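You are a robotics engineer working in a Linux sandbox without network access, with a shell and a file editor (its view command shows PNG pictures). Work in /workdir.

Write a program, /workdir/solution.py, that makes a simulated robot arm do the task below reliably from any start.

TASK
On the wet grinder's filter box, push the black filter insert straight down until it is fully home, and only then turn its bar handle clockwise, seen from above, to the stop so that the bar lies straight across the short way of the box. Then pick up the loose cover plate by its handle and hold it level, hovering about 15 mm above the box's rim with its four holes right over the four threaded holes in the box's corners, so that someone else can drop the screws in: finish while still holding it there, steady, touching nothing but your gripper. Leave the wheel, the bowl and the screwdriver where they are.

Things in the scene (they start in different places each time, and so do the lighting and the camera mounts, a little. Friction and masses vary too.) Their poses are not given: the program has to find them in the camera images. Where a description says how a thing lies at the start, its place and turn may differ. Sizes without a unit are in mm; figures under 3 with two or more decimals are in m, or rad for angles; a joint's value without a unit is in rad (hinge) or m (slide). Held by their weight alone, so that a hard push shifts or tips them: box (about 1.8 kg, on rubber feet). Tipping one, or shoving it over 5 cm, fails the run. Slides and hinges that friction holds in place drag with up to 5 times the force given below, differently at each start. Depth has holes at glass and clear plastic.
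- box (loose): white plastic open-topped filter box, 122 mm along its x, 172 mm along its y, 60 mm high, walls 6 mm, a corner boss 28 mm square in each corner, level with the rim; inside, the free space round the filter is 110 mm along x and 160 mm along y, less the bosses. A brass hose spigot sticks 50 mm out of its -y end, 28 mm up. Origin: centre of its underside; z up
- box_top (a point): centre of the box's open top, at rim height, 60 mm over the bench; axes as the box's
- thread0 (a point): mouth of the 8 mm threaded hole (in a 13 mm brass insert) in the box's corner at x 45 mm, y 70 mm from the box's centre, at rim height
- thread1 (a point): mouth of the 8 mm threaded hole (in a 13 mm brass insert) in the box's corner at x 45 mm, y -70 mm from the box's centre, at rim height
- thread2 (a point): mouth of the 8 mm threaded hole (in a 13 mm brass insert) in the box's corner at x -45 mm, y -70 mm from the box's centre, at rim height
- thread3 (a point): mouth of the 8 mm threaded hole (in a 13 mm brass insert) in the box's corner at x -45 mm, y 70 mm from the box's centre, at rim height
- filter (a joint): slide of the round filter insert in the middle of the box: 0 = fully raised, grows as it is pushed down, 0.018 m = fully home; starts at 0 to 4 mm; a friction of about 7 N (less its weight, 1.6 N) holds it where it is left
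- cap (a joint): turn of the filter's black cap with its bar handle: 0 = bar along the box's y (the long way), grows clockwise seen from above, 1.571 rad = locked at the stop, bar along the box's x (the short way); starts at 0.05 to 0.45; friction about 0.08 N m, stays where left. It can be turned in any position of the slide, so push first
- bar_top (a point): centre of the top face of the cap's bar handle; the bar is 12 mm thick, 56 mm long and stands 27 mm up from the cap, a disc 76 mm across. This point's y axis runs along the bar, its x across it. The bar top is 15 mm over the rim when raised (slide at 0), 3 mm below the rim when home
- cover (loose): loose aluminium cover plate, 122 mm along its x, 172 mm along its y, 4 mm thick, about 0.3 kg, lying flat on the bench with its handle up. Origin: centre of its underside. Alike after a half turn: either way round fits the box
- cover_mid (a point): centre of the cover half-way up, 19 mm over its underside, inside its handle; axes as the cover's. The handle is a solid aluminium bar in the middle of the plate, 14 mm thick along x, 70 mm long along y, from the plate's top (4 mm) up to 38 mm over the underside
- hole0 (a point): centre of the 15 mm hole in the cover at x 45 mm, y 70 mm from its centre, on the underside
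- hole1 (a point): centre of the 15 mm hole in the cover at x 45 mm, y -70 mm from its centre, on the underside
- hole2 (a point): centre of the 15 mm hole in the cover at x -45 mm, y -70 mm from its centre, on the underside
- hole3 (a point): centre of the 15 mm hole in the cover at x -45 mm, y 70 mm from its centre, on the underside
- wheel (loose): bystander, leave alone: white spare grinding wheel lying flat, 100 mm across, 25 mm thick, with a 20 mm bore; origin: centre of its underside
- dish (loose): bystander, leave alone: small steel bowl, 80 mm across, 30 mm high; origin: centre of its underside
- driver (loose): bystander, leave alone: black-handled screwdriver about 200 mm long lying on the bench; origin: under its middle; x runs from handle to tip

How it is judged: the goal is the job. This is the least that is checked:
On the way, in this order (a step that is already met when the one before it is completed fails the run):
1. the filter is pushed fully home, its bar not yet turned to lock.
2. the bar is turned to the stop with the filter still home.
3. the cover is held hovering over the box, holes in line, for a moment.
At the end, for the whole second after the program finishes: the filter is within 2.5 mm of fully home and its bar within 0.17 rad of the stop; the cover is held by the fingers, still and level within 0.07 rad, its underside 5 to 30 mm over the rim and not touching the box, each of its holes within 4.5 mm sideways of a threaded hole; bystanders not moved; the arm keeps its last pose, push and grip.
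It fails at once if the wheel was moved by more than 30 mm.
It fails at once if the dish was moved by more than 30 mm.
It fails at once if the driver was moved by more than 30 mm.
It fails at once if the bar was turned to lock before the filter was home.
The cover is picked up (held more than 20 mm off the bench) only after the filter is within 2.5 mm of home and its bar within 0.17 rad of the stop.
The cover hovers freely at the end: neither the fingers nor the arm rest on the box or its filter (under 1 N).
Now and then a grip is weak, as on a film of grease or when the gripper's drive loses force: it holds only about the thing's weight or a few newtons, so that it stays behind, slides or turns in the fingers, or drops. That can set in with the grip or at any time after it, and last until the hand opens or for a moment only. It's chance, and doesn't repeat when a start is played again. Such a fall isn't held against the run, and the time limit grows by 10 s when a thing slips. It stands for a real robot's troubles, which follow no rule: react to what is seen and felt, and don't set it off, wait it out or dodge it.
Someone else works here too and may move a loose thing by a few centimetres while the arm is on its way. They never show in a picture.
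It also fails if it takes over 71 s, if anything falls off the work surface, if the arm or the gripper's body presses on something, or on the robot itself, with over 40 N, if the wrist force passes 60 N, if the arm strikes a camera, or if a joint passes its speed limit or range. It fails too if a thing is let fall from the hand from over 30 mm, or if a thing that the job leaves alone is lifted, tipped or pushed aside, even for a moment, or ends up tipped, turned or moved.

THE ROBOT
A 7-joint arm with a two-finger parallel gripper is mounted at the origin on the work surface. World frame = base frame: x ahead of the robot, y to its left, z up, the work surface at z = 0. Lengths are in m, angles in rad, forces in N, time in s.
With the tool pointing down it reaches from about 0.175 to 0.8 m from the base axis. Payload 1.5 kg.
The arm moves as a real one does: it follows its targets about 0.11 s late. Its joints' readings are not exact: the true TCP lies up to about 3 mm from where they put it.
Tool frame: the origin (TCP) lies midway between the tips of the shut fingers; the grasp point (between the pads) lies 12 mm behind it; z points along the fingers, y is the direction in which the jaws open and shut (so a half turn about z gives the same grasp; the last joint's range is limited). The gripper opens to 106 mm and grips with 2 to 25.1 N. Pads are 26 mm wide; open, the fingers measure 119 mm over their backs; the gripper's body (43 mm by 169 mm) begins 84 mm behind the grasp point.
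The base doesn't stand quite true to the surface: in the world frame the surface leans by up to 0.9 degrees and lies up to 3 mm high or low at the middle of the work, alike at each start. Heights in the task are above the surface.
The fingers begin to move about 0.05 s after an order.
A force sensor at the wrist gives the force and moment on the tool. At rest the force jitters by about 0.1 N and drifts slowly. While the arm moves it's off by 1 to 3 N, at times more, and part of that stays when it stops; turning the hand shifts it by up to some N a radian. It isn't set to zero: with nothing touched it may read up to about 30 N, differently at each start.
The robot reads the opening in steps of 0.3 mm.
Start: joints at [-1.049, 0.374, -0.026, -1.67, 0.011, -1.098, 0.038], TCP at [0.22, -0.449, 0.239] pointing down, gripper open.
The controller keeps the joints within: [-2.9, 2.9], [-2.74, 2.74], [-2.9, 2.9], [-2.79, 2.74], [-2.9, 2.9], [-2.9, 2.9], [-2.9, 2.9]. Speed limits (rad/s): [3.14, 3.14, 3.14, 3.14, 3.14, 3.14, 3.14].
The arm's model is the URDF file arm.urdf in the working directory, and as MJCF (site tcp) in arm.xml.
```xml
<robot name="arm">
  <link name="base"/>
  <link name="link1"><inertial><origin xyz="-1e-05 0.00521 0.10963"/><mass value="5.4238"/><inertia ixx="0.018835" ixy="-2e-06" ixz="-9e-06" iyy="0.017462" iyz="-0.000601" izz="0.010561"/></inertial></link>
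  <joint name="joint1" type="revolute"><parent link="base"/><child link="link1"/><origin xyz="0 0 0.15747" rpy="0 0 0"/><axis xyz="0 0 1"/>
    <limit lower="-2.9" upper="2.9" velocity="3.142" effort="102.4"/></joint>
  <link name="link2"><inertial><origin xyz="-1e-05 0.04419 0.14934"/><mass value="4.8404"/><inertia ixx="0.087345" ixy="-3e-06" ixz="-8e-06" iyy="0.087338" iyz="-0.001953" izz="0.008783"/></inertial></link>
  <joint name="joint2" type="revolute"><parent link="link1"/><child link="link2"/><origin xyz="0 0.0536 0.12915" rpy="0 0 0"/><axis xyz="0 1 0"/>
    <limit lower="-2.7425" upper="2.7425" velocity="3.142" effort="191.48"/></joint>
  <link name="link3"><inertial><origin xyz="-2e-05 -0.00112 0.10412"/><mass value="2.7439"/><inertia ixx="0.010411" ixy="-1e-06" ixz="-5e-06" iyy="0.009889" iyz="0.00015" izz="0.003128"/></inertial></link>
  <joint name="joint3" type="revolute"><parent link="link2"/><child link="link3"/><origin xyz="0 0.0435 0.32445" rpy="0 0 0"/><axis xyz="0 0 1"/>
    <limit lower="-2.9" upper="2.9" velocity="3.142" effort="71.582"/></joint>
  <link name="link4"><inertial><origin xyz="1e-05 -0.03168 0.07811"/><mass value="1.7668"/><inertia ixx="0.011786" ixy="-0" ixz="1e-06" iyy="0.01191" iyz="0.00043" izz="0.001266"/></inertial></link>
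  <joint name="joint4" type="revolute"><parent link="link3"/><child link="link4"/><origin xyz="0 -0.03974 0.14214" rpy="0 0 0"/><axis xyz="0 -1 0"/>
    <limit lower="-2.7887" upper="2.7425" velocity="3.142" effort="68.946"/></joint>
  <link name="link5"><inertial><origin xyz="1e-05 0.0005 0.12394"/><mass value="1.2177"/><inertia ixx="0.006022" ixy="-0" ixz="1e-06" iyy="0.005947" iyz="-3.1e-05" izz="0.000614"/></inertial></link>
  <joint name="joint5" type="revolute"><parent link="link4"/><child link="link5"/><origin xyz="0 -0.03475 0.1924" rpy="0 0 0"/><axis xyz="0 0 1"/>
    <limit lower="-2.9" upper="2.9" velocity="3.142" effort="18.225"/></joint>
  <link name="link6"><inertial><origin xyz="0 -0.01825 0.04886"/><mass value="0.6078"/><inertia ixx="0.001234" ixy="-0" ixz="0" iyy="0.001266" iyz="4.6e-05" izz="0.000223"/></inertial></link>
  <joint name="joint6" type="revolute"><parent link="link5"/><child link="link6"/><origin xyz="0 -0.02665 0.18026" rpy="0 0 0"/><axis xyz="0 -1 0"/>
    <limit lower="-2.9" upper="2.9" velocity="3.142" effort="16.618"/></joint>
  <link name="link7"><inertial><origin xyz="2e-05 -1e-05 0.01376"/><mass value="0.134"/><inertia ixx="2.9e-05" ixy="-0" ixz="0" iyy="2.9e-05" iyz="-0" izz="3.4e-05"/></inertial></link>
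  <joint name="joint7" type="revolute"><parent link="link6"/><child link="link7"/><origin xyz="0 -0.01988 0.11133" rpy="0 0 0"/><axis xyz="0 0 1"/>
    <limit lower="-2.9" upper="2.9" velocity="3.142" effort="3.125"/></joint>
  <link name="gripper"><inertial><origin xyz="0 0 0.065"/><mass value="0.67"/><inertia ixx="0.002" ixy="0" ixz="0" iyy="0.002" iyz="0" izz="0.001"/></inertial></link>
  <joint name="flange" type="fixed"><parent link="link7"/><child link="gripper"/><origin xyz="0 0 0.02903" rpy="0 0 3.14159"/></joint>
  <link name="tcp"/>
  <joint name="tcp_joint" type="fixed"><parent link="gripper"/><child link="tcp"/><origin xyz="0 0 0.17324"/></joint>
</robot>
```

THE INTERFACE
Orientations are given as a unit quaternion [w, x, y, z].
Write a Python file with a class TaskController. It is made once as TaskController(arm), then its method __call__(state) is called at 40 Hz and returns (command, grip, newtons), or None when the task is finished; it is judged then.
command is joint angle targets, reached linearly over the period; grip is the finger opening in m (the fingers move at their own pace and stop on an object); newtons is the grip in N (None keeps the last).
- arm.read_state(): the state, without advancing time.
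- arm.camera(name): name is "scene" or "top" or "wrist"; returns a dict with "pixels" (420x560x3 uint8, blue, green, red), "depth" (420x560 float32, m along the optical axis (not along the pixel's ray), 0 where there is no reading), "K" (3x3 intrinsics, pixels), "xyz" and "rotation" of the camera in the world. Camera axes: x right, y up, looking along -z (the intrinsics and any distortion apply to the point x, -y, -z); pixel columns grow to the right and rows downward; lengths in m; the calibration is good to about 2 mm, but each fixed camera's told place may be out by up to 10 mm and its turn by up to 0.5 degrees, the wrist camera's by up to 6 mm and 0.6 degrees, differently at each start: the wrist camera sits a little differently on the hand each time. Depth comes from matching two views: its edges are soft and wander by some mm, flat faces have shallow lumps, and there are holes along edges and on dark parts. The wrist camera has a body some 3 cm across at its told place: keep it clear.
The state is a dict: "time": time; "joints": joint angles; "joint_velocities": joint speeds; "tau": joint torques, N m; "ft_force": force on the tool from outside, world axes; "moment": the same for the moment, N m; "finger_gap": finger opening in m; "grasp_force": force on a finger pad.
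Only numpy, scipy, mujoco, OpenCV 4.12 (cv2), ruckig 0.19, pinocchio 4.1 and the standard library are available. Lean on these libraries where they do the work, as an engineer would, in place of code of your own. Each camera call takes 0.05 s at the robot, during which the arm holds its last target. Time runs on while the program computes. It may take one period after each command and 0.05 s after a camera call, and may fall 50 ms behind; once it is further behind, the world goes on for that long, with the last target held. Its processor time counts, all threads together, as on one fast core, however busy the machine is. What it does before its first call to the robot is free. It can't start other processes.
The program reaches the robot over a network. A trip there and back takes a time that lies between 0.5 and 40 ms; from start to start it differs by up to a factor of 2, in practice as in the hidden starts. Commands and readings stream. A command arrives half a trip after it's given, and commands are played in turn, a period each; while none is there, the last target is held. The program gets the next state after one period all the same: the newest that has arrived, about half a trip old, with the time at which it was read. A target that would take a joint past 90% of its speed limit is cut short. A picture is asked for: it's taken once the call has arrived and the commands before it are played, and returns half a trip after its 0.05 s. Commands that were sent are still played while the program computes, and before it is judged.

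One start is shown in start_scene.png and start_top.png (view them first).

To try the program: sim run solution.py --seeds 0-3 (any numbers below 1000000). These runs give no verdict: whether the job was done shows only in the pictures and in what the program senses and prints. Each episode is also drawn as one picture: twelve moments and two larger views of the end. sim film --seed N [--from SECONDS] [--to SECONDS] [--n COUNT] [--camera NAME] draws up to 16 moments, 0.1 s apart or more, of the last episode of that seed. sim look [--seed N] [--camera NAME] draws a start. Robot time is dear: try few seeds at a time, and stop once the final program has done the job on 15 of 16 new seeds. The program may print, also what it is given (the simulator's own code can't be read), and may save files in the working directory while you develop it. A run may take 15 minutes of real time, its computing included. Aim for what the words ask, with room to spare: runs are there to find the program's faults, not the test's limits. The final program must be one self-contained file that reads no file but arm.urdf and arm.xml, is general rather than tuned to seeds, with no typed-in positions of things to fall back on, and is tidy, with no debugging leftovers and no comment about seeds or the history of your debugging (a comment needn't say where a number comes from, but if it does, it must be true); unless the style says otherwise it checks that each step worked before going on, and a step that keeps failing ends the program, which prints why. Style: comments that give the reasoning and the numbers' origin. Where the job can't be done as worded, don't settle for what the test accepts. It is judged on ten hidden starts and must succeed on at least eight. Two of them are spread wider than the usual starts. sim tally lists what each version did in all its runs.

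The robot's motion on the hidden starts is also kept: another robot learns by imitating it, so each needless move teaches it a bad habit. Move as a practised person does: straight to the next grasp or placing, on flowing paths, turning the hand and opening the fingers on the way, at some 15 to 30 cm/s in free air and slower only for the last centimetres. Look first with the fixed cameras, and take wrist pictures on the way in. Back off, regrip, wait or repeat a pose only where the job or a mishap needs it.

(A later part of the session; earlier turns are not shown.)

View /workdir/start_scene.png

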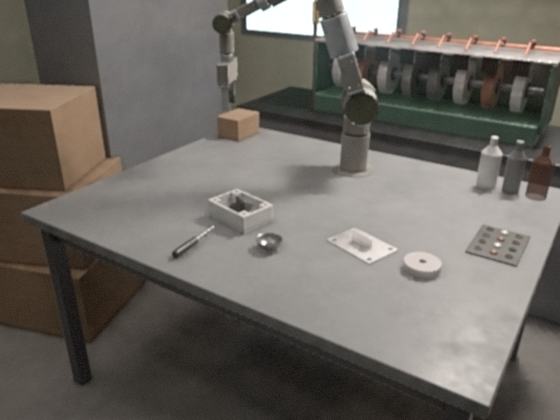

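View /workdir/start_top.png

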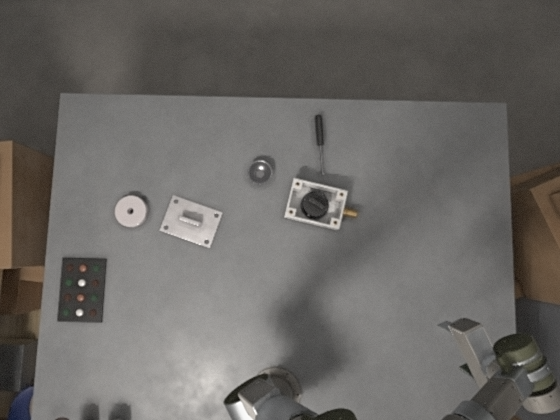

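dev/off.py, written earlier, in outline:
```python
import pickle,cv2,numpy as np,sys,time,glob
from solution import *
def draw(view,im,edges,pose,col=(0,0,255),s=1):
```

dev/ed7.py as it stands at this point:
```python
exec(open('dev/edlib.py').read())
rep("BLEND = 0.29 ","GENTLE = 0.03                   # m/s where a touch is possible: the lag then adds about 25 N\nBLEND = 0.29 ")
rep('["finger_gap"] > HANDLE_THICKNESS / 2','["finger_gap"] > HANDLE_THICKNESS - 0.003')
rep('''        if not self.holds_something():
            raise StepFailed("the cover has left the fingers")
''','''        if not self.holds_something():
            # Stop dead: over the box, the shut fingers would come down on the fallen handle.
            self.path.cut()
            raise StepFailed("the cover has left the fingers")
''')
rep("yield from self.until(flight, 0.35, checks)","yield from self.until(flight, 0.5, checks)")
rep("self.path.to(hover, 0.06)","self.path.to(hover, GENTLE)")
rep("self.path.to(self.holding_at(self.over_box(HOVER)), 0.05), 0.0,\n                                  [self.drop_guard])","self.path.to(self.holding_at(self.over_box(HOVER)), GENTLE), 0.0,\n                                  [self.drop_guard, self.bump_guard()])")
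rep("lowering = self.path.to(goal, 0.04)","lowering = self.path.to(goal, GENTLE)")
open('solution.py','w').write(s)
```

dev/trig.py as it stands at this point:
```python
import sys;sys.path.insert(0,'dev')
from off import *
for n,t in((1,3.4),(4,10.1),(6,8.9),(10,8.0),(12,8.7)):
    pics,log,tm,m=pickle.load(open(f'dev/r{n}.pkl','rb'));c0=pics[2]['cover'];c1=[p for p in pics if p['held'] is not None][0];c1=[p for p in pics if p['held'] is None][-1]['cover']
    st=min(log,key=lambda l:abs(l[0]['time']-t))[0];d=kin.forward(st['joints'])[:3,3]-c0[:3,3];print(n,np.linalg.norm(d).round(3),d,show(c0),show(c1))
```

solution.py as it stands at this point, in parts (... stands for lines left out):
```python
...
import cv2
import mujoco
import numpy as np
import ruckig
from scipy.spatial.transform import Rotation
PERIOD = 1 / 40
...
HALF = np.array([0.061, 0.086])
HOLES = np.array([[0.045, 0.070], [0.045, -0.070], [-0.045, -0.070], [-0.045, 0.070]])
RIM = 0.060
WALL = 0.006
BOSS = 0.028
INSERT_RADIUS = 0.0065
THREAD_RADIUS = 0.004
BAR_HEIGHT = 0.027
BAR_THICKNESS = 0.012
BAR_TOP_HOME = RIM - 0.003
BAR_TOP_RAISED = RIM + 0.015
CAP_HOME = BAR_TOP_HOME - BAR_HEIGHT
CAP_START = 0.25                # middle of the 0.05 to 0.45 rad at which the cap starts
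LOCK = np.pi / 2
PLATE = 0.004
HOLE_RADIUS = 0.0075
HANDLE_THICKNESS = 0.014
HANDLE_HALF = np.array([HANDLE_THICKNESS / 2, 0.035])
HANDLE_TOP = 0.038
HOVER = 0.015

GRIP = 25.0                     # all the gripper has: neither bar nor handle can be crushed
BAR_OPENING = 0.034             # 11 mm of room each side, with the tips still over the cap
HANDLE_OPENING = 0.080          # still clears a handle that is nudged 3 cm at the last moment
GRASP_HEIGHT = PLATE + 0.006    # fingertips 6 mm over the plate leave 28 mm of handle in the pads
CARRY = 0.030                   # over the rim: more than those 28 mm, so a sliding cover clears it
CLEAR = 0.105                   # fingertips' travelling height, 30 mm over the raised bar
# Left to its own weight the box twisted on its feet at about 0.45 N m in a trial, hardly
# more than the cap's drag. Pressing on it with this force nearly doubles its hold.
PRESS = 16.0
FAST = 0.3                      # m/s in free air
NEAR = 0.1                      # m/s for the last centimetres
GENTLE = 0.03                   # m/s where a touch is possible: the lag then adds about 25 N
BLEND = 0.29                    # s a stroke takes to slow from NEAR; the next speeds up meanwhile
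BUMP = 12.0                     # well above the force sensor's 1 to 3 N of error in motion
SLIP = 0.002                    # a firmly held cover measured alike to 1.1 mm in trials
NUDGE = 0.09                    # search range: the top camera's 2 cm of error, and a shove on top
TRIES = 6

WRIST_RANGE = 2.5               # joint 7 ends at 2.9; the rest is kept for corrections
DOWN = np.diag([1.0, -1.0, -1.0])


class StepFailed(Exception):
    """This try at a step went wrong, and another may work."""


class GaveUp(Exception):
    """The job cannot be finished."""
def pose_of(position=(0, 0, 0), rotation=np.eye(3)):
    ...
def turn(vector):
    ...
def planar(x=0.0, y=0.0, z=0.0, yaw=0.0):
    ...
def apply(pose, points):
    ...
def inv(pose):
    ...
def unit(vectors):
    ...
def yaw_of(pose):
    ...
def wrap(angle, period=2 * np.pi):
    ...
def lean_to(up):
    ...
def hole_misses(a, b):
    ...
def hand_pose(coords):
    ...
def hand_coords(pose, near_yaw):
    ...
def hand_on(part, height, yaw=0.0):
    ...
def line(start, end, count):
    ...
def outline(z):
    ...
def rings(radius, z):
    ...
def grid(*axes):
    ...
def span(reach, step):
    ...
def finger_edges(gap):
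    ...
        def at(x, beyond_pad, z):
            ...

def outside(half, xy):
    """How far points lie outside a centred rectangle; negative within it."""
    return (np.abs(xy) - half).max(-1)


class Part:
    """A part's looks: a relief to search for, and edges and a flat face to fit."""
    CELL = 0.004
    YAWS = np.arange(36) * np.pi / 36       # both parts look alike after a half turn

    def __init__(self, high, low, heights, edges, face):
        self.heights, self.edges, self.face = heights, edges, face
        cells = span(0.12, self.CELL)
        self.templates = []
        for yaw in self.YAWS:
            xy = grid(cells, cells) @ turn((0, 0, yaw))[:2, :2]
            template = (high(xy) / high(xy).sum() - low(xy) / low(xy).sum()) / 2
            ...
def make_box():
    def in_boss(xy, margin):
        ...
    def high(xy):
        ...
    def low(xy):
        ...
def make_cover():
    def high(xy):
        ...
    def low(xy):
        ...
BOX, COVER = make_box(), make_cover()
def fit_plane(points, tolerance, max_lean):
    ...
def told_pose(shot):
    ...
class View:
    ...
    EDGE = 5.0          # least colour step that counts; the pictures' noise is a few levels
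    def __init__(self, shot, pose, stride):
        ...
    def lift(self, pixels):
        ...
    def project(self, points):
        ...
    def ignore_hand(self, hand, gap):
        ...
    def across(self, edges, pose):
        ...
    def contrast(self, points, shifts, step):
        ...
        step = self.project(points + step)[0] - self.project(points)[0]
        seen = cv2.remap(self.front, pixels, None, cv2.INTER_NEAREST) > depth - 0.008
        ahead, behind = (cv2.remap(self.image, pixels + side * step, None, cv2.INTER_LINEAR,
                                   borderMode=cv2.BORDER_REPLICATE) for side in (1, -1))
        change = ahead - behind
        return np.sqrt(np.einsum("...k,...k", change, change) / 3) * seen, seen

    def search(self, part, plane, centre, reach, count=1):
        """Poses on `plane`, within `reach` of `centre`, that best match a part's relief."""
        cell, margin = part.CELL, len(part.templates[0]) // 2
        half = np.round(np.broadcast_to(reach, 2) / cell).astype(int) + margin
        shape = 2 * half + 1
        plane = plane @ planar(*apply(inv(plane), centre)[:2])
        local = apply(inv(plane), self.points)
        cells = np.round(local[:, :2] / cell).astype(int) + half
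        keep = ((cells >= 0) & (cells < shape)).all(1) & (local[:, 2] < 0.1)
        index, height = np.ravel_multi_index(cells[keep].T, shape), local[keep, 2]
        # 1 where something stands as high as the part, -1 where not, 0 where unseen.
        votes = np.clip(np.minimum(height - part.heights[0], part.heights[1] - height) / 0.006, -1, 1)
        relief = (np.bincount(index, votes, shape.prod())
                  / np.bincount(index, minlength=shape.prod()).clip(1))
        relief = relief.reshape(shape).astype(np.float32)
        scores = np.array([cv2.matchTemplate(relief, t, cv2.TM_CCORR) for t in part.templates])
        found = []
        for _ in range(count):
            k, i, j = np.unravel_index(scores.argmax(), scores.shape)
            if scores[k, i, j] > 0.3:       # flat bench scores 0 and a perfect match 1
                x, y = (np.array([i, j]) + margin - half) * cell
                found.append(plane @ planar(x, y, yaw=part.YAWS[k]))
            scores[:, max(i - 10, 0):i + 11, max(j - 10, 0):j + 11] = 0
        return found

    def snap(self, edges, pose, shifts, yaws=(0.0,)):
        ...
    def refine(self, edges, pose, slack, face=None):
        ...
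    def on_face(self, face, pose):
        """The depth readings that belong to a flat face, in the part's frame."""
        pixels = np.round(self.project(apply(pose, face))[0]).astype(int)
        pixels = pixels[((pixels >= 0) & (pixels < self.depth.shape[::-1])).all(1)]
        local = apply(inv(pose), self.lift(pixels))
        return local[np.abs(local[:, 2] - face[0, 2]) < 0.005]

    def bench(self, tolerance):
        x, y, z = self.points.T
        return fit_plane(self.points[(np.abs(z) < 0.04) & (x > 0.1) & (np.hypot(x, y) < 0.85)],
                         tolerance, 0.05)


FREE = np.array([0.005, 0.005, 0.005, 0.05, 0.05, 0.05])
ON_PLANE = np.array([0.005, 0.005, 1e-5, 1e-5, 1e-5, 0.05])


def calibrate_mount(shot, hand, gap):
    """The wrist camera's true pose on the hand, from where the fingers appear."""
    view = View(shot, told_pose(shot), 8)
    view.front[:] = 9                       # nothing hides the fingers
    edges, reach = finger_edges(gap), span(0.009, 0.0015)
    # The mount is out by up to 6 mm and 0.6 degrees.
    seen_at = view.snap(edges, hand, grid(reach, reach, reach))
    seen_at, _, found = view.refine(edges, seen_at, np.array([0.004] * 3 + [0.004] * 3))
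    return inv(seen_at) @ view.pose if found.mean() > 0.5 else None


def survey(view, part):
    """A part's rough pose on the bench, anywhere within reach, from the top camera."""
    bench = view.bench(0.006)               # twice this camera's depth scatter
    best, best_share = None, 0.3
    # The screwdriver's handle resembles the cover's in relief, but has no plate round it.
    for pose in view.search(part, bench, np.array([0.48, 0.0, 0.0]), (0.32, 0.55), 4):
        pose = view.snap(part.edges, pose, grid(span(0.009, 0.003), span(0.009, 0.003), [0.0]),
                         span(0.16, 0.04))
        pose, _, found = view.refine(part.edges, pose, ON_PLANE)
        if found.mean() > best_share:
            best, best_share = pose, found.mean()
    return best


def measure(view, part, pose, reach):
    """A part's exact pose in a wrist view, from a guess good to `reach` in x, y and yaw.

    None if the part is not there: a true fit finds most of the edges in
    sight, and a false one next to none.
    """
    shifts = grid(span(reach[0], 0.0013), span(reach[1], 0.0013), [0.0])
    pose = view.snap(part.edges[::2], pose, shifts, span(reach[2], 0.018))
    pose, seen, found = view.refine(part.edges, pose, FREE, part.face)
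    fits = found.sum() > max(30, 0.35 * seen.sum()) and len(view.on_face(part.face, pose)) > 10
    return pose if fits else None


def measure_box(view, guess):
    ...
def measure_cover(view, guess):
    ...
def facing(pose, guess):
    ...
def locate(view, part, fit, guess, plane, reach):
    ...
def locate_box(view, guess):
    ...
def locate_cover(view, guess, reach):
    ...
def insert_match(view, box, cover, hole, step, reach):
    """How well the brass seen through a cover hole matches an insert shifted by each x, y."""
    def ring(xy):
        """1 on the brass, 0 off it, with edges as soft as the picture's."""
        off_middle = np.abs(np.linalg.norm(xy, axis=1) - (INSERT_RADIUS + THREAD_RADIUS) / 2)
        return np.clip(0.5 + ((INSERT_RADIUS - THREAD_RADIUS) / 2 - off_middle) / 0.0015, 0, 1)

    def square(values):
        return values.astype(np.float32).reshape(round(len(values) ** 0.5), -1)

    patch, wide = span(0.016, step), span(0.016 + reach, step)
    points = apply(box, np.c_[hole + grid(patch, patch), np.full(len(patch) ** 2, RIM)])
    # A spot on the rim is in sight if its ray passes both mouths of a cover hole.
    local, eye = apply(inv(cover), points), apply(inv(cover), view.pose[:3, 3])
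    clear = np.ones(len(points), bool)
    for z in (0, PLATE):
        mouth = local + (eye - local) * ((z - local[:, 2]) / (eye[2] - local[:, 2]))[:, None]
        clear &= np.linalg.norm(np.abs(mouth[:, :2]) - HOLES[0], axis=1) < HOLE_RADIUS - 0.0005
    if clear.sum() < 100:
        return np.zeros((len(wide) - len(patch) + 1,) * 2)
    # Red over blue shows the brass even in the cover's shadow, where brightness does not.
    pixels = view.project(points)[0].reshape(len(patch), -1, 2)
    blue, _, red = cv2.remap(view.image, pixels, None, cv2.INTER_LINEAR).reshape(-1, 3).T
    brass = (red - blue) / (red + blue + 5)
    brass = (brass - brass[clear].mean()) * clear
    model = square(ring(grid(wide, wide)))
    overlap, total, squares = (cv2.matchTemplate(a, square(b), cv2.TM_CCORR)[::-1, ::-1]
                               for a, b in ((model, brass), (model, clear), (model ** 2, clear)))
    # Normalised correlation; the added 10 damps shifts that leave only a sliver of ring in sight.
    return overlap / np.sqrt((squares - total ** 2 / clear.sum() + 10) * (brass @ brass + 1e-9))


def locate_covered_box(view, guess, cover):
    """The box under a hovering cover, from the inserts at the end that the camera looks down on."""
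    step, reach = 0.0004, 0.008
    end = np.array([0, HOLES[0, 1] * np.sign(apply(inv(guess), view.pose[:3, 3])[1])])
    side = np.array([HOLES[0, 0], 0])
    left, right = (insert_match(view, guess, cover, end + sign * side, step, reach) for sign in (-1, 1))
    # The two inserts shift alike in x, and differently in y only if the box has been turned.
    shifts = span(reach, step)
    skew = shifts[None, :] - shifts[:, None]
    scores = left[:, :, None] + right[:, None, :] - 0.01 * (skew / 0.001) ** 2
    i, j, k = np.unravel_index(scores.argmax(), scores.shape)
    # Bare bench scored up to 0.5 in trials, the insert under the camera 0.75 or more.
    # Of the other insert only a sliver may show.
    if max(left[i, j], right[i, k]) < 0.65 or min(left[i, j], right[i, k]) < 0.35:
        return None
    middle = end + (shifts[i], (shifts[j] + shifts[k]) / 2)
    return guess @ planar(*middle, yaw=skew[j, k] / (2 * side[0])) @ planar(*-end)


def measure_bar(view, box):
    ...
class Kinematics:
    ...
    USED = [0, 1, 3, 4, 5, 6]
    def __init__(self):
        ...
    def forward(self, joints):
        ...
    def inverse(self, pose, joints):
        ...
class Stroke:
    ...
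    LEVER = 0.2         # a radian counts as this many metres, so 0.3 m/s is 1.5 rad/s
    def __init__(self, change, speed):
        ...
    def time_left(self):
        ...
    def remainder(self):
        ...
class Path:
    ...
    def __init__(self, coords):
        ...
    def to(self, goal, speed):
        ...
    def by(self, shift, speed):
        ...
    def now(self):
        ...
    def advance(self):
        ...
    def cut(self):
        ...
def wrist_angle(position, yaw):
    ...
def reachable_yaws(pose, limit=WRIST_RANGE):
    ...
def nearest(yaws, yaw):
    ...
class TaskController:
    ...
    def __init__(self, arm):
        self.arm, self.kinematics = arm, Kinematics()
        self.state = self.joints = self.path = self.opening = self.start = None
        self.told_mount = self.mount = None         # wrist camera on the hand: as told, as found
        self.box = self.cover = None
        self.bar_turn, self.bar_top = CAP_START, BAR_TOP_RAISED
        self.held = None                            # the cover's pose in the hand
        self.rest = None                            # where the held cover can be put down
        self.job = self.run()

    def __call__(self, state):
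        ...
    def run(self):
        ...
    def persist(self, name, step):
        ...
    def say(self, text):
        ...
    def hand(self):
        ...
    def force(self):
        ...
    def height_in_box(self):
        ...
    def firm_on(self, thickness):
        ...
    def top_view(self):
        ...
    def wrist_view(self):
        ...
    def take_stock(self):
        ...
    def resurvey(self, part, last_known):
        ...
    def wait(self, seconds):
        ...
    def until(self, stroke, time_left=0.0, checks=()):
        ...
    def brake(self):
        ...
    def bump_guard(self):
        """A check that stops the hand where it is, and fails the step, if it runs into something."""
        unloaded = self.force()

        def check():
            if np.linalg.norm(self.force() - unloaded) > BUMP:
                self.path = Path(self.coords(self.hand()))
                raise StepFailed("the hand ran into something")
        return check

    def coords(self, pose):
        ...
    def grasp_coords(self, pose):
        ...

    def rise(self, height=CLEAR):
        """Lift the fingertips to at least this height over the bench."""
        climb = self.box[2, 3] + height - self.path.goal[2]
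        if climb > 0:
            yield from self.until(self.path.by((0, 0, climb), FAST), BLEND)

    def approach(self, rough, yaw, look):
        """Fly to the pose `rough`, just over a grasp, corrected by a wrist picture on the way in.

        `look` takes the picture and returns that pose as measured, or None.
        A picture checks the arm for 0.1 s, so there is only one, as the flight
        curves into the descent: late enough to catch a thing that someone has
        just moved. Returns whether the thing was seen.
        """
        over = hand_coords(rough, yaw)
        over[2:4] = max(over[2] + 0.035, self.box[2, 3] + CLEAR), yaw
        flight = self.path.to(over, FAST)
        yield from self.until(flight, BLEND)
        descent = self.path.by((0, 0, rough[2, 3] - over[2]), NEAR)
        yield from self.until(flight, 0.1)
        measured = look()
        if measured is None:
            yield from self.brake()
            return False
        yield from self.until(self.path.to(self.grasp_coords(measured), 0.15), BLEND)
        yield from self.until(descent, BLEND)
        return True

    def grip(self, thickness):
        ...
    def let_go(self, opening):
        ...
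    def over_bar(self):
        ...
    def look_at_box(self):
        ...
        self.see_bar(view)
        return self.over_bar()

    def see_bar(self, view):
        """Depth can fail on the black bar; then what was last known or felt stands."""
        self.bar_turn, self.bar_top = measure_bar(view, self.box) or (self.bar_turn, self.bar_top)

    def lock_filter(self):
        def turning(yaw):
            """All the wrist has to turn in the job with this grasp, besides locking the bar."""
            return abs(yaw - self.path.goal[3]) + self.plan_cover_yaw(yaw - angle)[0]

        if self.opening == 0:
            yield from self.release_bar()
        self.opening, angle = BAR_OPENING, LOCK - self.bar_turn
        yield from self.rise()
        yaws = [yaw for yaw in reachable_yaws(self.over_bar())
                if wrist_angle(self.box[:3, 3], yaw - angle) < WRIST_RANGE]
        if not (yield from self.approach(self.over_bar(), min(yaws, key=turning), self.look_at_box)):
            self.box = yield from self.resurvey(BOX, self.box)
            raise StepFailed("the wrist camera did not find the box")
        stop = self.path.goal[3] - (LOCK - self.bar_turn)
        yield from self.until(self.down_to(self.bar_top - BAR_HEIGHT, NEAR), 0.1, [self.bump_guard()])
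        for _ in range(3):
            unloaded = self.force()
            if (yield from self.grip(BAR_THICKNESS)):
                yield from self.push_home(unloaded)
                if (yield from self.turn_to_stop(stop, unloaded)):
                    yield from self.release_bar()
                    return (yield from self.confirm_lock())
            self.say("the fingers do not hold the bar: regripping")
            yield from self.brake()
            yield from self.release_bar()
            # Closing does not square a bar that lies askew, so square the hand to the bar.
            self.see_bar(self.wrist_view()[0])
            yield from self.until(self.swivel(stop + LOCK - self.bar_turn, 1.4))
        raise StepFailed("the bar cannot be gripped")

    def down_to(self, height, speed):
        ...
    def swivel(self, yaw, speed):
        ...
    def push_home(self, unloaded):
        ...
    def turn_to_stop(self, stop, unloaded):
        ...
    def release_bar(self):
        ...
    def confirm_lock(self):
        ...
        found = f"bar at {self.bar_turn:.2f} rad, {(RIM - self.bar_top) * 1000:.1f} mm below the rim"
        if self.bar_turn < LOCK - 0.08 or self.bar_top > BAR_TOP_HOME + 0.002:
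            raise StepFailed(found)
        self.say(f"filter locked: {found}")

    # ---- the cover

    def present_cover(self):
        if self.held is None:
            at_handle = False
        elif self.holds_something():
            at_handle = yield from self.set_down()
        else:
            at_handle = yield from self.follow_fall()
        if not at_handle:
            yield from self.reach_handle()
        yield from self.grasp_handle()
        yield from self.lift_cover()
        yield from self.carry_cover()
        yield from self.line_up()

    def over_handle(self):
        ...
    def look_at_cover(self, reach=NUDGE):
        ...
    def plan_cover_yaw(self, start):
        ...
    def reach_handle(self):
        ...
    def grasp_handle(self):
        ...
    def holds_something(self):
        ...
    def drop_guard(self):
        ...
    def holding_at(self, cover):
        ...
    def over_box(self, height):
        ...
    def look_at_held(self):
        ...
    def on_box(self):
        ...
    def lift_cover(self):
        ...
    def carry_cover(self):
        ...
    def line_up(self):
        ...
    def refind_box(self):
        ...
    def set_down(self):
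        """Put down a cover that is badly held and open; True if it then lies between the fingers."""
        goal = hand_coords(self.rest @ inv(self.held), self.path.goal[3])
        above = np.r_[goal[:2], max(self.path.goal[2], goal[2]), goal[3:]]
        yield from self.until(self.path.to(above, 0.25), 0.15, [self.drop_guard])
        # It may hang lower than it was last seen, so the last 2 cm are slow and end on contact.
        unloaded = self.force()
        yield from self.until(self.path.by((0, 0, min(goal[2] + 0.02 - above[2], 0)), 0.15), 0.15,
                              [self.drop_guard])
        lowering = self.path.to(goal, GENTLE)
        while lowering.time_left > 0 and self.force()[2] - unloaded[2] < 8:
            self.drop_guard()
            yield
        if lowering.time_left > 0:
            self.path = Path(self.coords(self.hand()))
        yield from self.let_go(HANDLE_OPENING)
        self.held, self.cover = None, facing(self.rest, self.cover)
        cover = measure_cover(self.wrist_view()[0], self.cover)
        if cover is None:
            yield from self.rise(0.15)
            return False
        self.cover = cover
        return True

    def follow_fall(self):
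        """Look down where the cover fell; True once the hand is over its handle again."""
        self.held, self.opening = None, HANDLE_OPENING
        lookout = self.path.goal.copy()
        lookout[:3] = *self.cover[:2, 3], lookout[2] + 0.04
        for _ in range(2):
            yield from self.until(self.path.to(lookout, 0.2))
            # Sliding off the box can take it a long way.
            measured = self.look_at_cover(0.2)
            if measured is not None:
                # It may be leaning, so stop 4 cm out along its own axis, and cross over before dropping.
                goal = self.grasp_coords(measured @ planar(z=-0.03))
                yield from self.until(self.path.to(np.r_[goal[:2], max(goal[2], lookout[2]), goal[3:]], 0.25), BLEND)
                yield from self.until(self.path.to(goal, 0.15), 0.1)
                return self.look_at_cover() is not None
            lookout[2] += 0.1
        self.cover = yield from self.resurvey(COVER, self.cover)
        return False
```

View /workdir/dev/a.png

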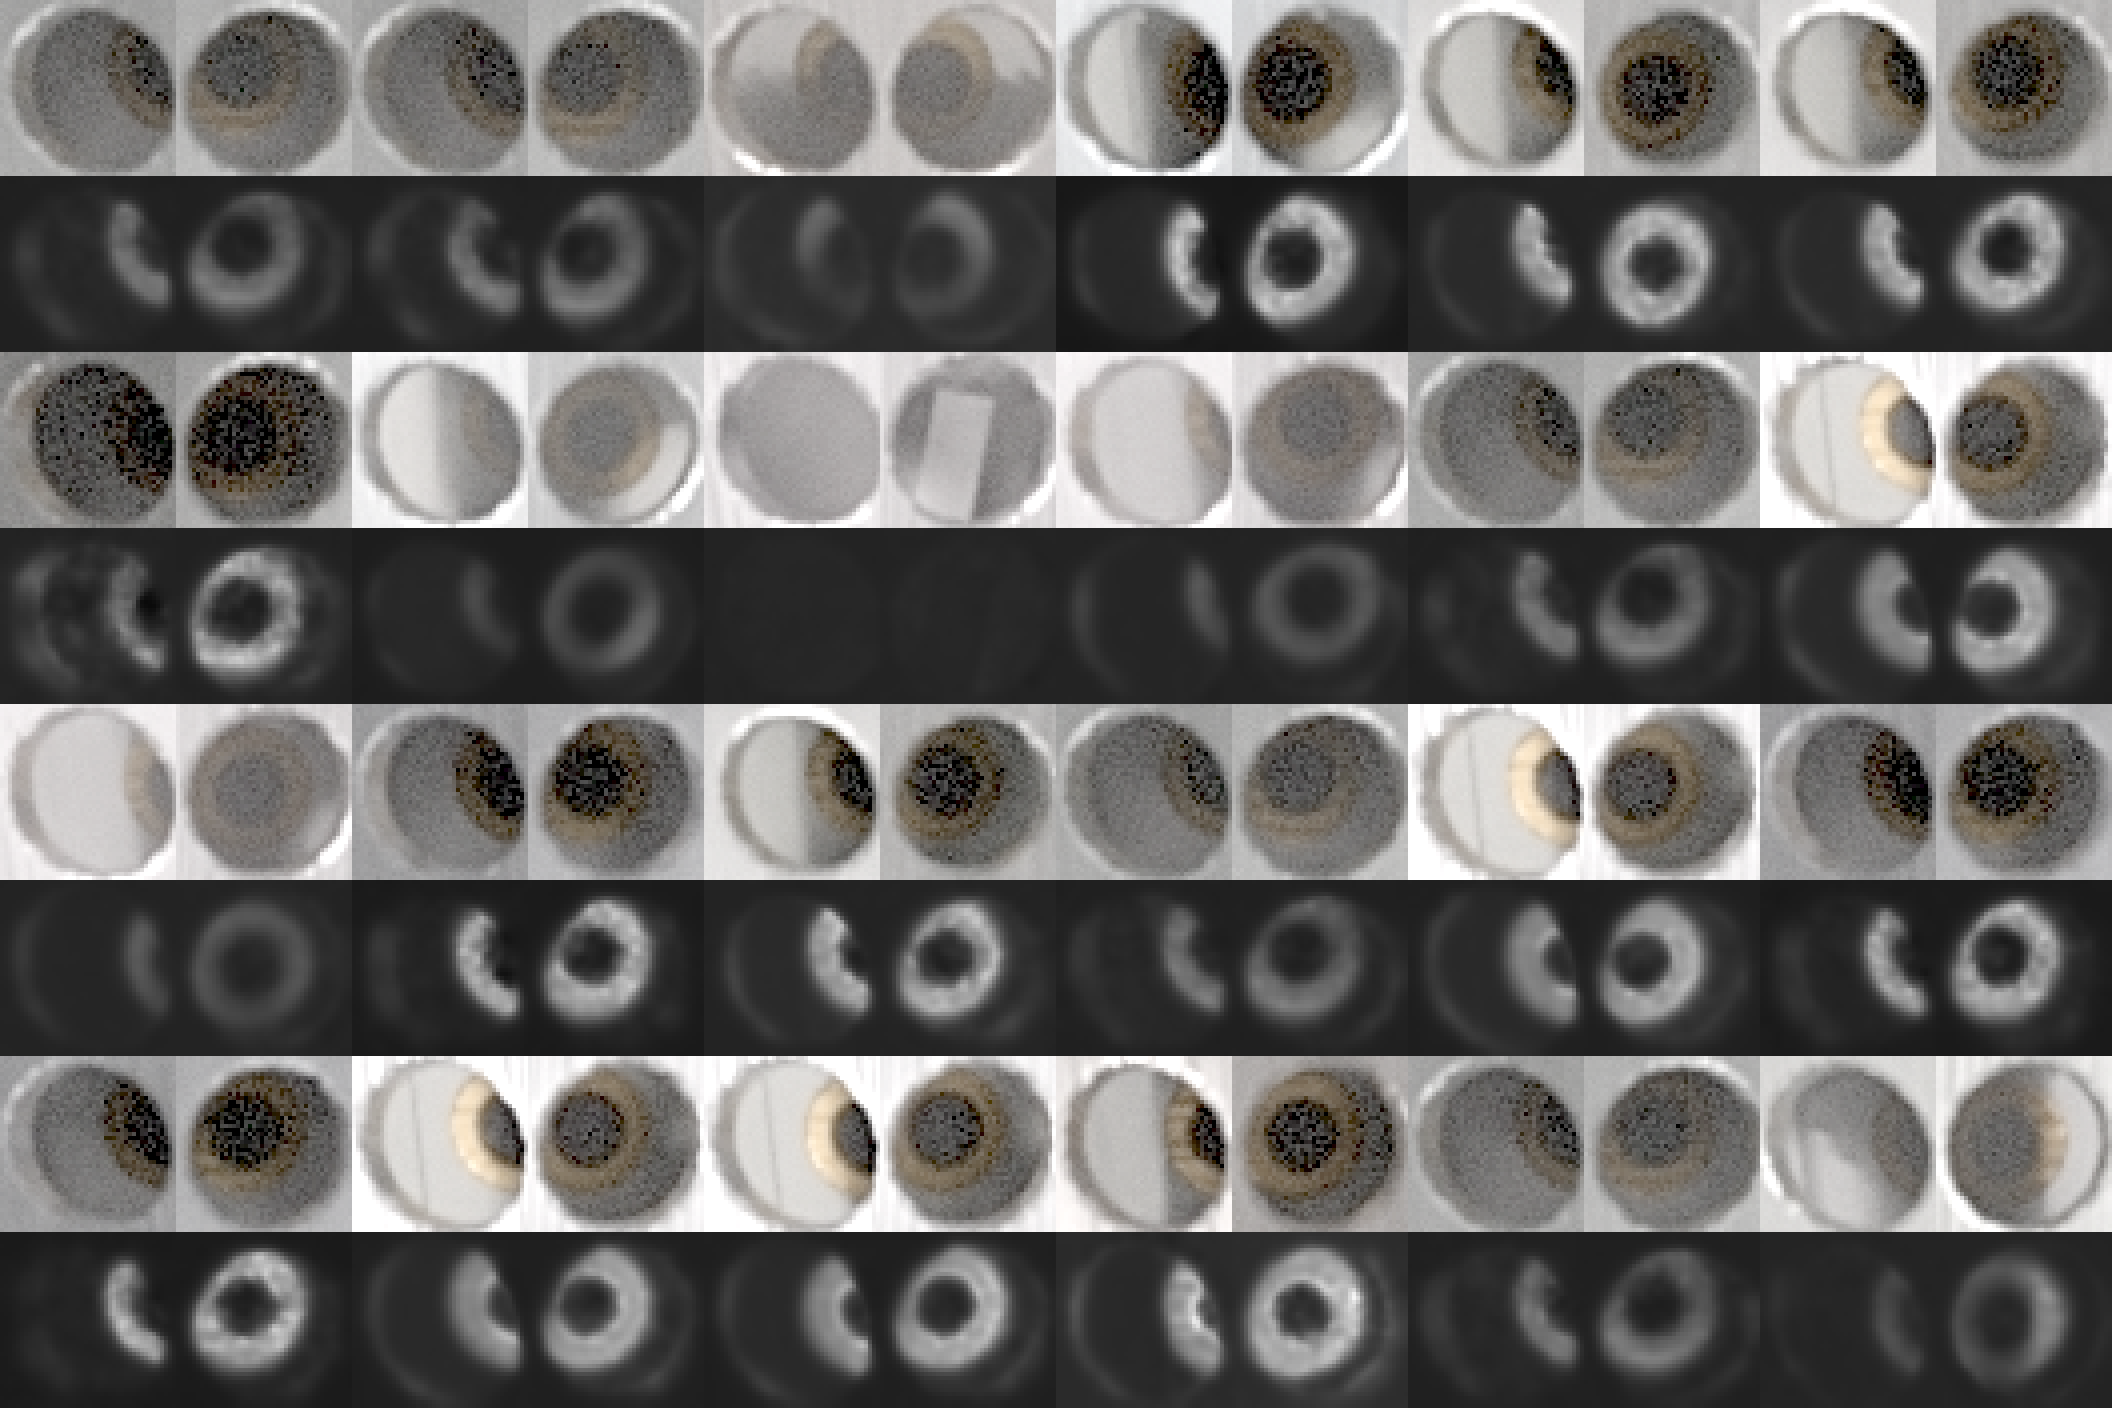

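```bash
cd /workdir; cat > dev/ed8.py <<'E'
exec(open('dev/edlib.py').read())
between("GRIP = 25.0","DOWN = np.diag",'''GRIP = 25.0                     # all the gripper has: neither bar nor handle can be crushed
BAR_OPENING = 0.034             # 11 mm of room each side, with the tips still over the cap
HANDLE_OPENING = 0.080          # still clears a handle that is nudged 3 cm at the last moment
GRASP_HEIGHT = PLATE + 0.006    # fingertips 6 mm over the plate leave 28 mm of handle in the pads
CARRY = 0.030                   # over the rim: more than those 28 mm, so a sliding cover clears it
CLEAR = 0.105                   # fingertips' travelling height, 30 mm over the raised bar
# By its weight alone the box holds about 0.45 N m (measured) before it twists on its feet,
# hardly more than the cap's drag. This much pressure nearly doubles the load on the feet.
PRESS = 16.0

FAST = 0.3                      # m/s in free air
NEAR = 0.1                      # m/s for the last centimetres
GENTLE = 0.03                   # m/s where a touch is possible: the arm's lag then adds about 25 N
BLEND = 0.29                    # s a stroke takes to slow from NEAR; the next speeds up meanwhile
WRIST_RANGE = 2.5               # joint 7 ends at 2.9; the rest is kept for corrections

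BUMP = 12.0                     # well above the force sensor's 1 to 3 N of error in motion
SLIP = 0.002                    # pictures of a firmly held cover agree to about 1 mm (measured)
NUDGE = 0.09                    # search range: the top camera's 2 cm of error, and a shove on top
TRIES = 6

''')
rep('''    """A part's looks: a relief to search for, and edges and a flat face to fit."""
''','''    """A part's looks: a relief to search for, and edges and a flat face to fit.

    `high` and `low` tell, for points in its plan, where its surface lies within
    `heights` and where it does not. `edges` and `face` are samples in its own frame.
    """
''')
rep("def search(self, part, plane, centre, reach, count=1):","def search(self, part, plane, centre, reach, count):")
rep('''    def bench(self, tolerance):
''','''    def bench(self, tolerance):
        """A frame on the bench as this picture shows it, within the arm's reach, or None."""
''')
rep('''FREE = np.array''','''# Slack for View.refine: a part free in space, and one whose plane is already known.
FREE = np.array''')
rep('''    # The mount is out by up to 6 mm and 0.6 degrees.
    seen_at = view.snap(edges, hand, grid(reach, reach, reach))
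    seen_at, _, found = view.refine(edges, seen_at, np.array([0.004] * 3 + [0.004] * 3))''','''    # The mount is out by up to 6 mm and 0.6 degrees (0.01 rad).
    seen_at = view.snap(edges, hand, grid(reach, reach, reach))
    seen_at, _, found = view.refine(edges, seen_at, np.full(6, 0.004))''')
rep('''    # The screwdriver's handle resembles the cover's in relief, but has no plate round it.
    for pose in view.search(part, bench, np.array([0.48, 0.0, 0.0]), (0.32, 0.55), 4):
''','''    # The search spans the arm's reach ahead, 0.16 to 0.8 m. The screwdriver's handle resembles
    # the cover's in relief, so the edges decide between the best few matches.
    for pose in view.search(part, bench, np.array([0.48, 0.0, 0.0]), (0.32, 0.55), 4):
''')
rep('''    None if the part is not there: a true fit finds most of the edges in
    sight, and a false one next to none.
''','''    None if too few of the edges in sight are found. A true fit finds over
    0.6 of them (measured), even where the plate is as grey as the bench.
''')
rep("max(30, 0.35 * seen.sum())","max(30, 0.4 * seen.sum())")
rep("# Bare bench scored up to 0.5 in trials, the insert under the camera 0.75 or more.","# As measured, bare bench scores up to 0.5 and the insert under the camera 0.75 or more.")
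rep("# Red over blue shows","# Red against blue shows")
rep("self.bar_turn, self.bar_top = CAP_START, BAR_TOP_RAISED","# Until the bar is seen, take the middle of the ranges in which it starts.\n        self.bar_turn, self.bar_top = CAP_START, BAR_TOP_RAISED - 0.002")
rep("so the last 2 cm are slow","so the last 3 cm are slow")
rep("min(goal[2] + 0.02 - above[2], 0)","min(goal[2] + 0.03 - above[2], 0)")
rep("A picture checks the arm for 0.1 s","A picture halts the arm for 0.1 s")
rep('''                yield from self.until(self.path.to(np.r_[goal[:2], max(goal[2], lookout[2]), goal[3:]], 0.25), BLEND)
''','''                yield from self.until(self.cross_to(goal), BLEND)
''')
rep('''        goal = hand_coords(self.rest @ inv(self.held), self.path.goal[3])
        above = np.r_[goal[:2], max(self.path.goal[2], goal[2]), goal[3:]]
        yield from self.until(self.path.to(above, 0.25), 0.15, [self.drop_guard])
''','''        goal = self.holding_at(self.rest)
        yield from self.until(self.cross_to(goal), 0.15, [self.drop_guard])
''')
rep('''        unloaded = self.force()
        yield from self.until(self.path.by((0, 0, min(goal[2] + 0.03 - above[2], 0)), 0.15), 0.15,
                              [self.drop_guard])
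''','''        unloaded, quick = self.force(), max(self.path.goal[2] - goal[2] - 0.03, 0)
        yield from self.until(self.path.by((0, 0, -quick), 0.15), 0.15, [self.drop_guard])
''')
rep('''    def approach(self, rough''','''    def cross_to(self, goal):
        """Go over a goal without losing height."""
        return self.path.to(np.r_[goal[:2], max(goal[2], self.path.goal[2]), goal[3:]], 0.25)

    def approach(self, rough''')
rep('''    def present_cover(self):
''','''    def present_cover(self):
        """Pick up the cover and hold it over the box, first undoing what a failed try left."""
''')
rep('''    def lock_filter(self):
''','''    def lock_filter(self):
        """Grip the bar, push the filter home, and only then turn it, all in the one grip."""
''')
open('solution.py','w').write(s)
E
python3 dev/ed8.py; cat > dev/chk.py <<'E'
import sys;sys.path.insert(0,'dev')
from off import *
o=View.refine;L=[]
def ref(v,e,p,s,face=None):
    r=o(v,e,p,s,face);L.append(r[2].sum()/max(r[1].sum(),1));return r
View.refine=ref
for n in range(14,34):
    pics,log,tm,m=pickle.load(open(f'dev/r{n}.pkl','rb'));W=[p for p in pics if p['name']=='wrist'];L.clear();r=[]
    for p,f in ((W[1],lambda v,p:locate_box(v,p['box'])),(W[2],lambda v,p:measure_box(v,p['box'])),(W[3],lambda v,p:locate_cover(v,p['cover'],.09))):
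        hand=told_pose(p)@inv(tm);v=View(p,hand@m,3);v.ignore_hand(hand,p['st']['finger_gap']);r.append(f(v,p) is not None)
    print(n,r,np.array(L))
E
OMP_NUM_THREADS=1 python3 dev/chk.py; sim run solution.py --seeds 100-107
```

```text
14 [True, True, True] [0.91 0.94 1.  ]
15 [True, True, True] [0.98 0.96 1.  ]
16 [True, True, True] [0.97 0.96 0.92]
17 [True, True, True] [0.95 0.94 1.  ]
18 [True, True, False] [0.83 0.97]
19 [True, True, True] [0.96 0.95 1.  ]
20 [True, True, True] [0.97 0.92 0.92]
21 [True, True, True] [0.81 0.94 0.9 ]
22 [True, True, True] [0.97 0.97 1.  ]
23 [True, True, True] [0.96 0.93 0.99]
24 [True, True, True] [0.81 0.95 0.88]
25 [True, True, True] [0.85 0.98 0.96]
26 [True, True, False] [0.84 0.89]
27 [True, True, True] [0.97 0.97 1.  ]
28 [True, True, True] [0.97 0.93 0.99]
29 [True, True, True] [0.84 0.98 0.95]
30 [True, True, True] [0.96 0.96 1.01]
31 [True, True, True] [0.95 0.95 0.99]
32 [True, True, True] [0.98 0.92 1.  ]
33 [True, True, True] [0.91 0.91 0.95]
seed 100: ran (15.08 s, 0.11 s of it while the program computed)
  peaks (forces smoothed over 0.04 s; joint_speed as a share of its limit): {'wrist_N': 23.26, 'joint_speed': 0.54}
  printed:
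      5.2 s  filter home, felt at 17 N
      7.2 s  filter locked: bar at 1.58 rad, 3.9 mm below the rim
     13.7 s  cover held 15.3 mm over the rim, holes within 0.7 mm
seed 101: ran (15.42 s, 0.12 s of it while the program computed)
  peaks (forces smoothed over 0.04 s; joint_speed as a share of its limit): {'wrist_N': 26.35, 'joint_speed': 0.45}
  printed:
      4.6 s  filter home, felt at 19 N
      6.6 s  filter locked: bar at 1.58 rad, 3.9 mm below the rim
     14.0 s  cover held 15.7 mm over the rim, holes within 1.5 mm
seed 102: ran (16.57 s, 0.11 s of it while the program computed)
  peaks (forces smoothed over 0.04 s; joint_speed as a share of its limit): {'wrist_N': 26.41, 'joint_speed': 0.45}; upsets: ['cover was moved 26 mm at 9.3 s']
  printed:
      5.3 s  filter home, felt at 20 N
      7.5 s  filter locked: bar at 1.57 rad, 3.7 mm below the rim
     15.2 s  cover held 15.4 mm over the rim, holes within 1.2 mm
seed 103: ran (14.42 s, 0.1 s of it while the program computed)
  peaks (forces smoothed over 0.04 s; joint_speed as a share of its limit): {'wrist_N': 23.82, 'joint_speed': 0.45}; upsets: ['cover was moved 18 mm at 7.5 s']
  printed:
      3.9 s  filter home, felt at 18 N
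      6.0 s  filter locked: bar at 1.58 rad, 3.6 mm below the rim
     13.0 s  cover held 15.4 mm over the rim, holes within 0.7 mm
seed 104: ran (16.47 s, 0.11 s of it while the program computed)
  peaks (forces smoothed over 0.04 s; joint_speed as a share of its limit): {'wrist_N': 23.13, 'joint_speed': 0.51}
  printed:
      5.5 s  filter home, felt at 18 N
      7.8 s  filter locked: bar at 1.57 rad, 3.7 mm below the rim
     15.1 s  cover held 15.2 mm over the rim, holes within 1.5 mm
seed 105: ran (16.57 s, 0.09 s of it while the program computed)
  peaks (forces smoothed over 0.04 s; joint_speed as a share of its limit): {'wrist_N': 24.2, 'joint_speed': 0.45}; upsets: ['cover was moved 29 mm at 1.9 s']
  printed:
      5.6 s  filter home, felt at 18 N
      7.8 s  filter locked: bar at 1.57 rad, 3.5 mm below the rim
     15.2 s  cover held 15.3 mm over the rim, holes within 1.2 mm
seed 106: ran (14.42 s, 0.11 s of it while the program computed)
  peaks (forces smoothed over 0.04 s; joint_speed as a share of its limit): {'wrist_N': 24.75, 'joint_speed': 0.45}
  printed:
      4.4 s  filter home, felt at 19 N
      6.5 s  filter locked: bar at 1.58 rad, 3.8 mm below the rim
     13.0 s  cover held 15.5 mm over the rim, holes within 1.5 mm
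seed 107: ran (18.42 s, 0.09 s of it while the program computed)
  peaks (forces smoothed over 0.04 s; joint_speed as a share of its limit): {'wrist_N': 23.61, 'joint_speed': 0.45}
  printed:
      5.6 s  filter home, felt at 19 N
      7.9 s  filter locked: bar at 1.57 rad, 3.8 mm below the rim
     17.0 s  cover held 15.0 mm over the rim, holes within 0.6 mm
seed 100 drawn, picture: /workdir/pics/film_51_100.png
seed 101 drawn, picture: /workdir/pics/film_51_101.png
seed 102 drawn, picture: /workdir/pics/film_51_102.png
seed 103 drawn, picture: /workdir/pics/film_51_103.png
seed 104 drawn, picture: /workdir/pics/film_51_104.png
seed 105 drawn, picture: /workdir/pics/film_51_105.png
seed 106 drawn, picture: /workdir/pics/film_51_106.png
seed 107 drawn, picture: /workdir/pics/film_51_107.png
8 run
```

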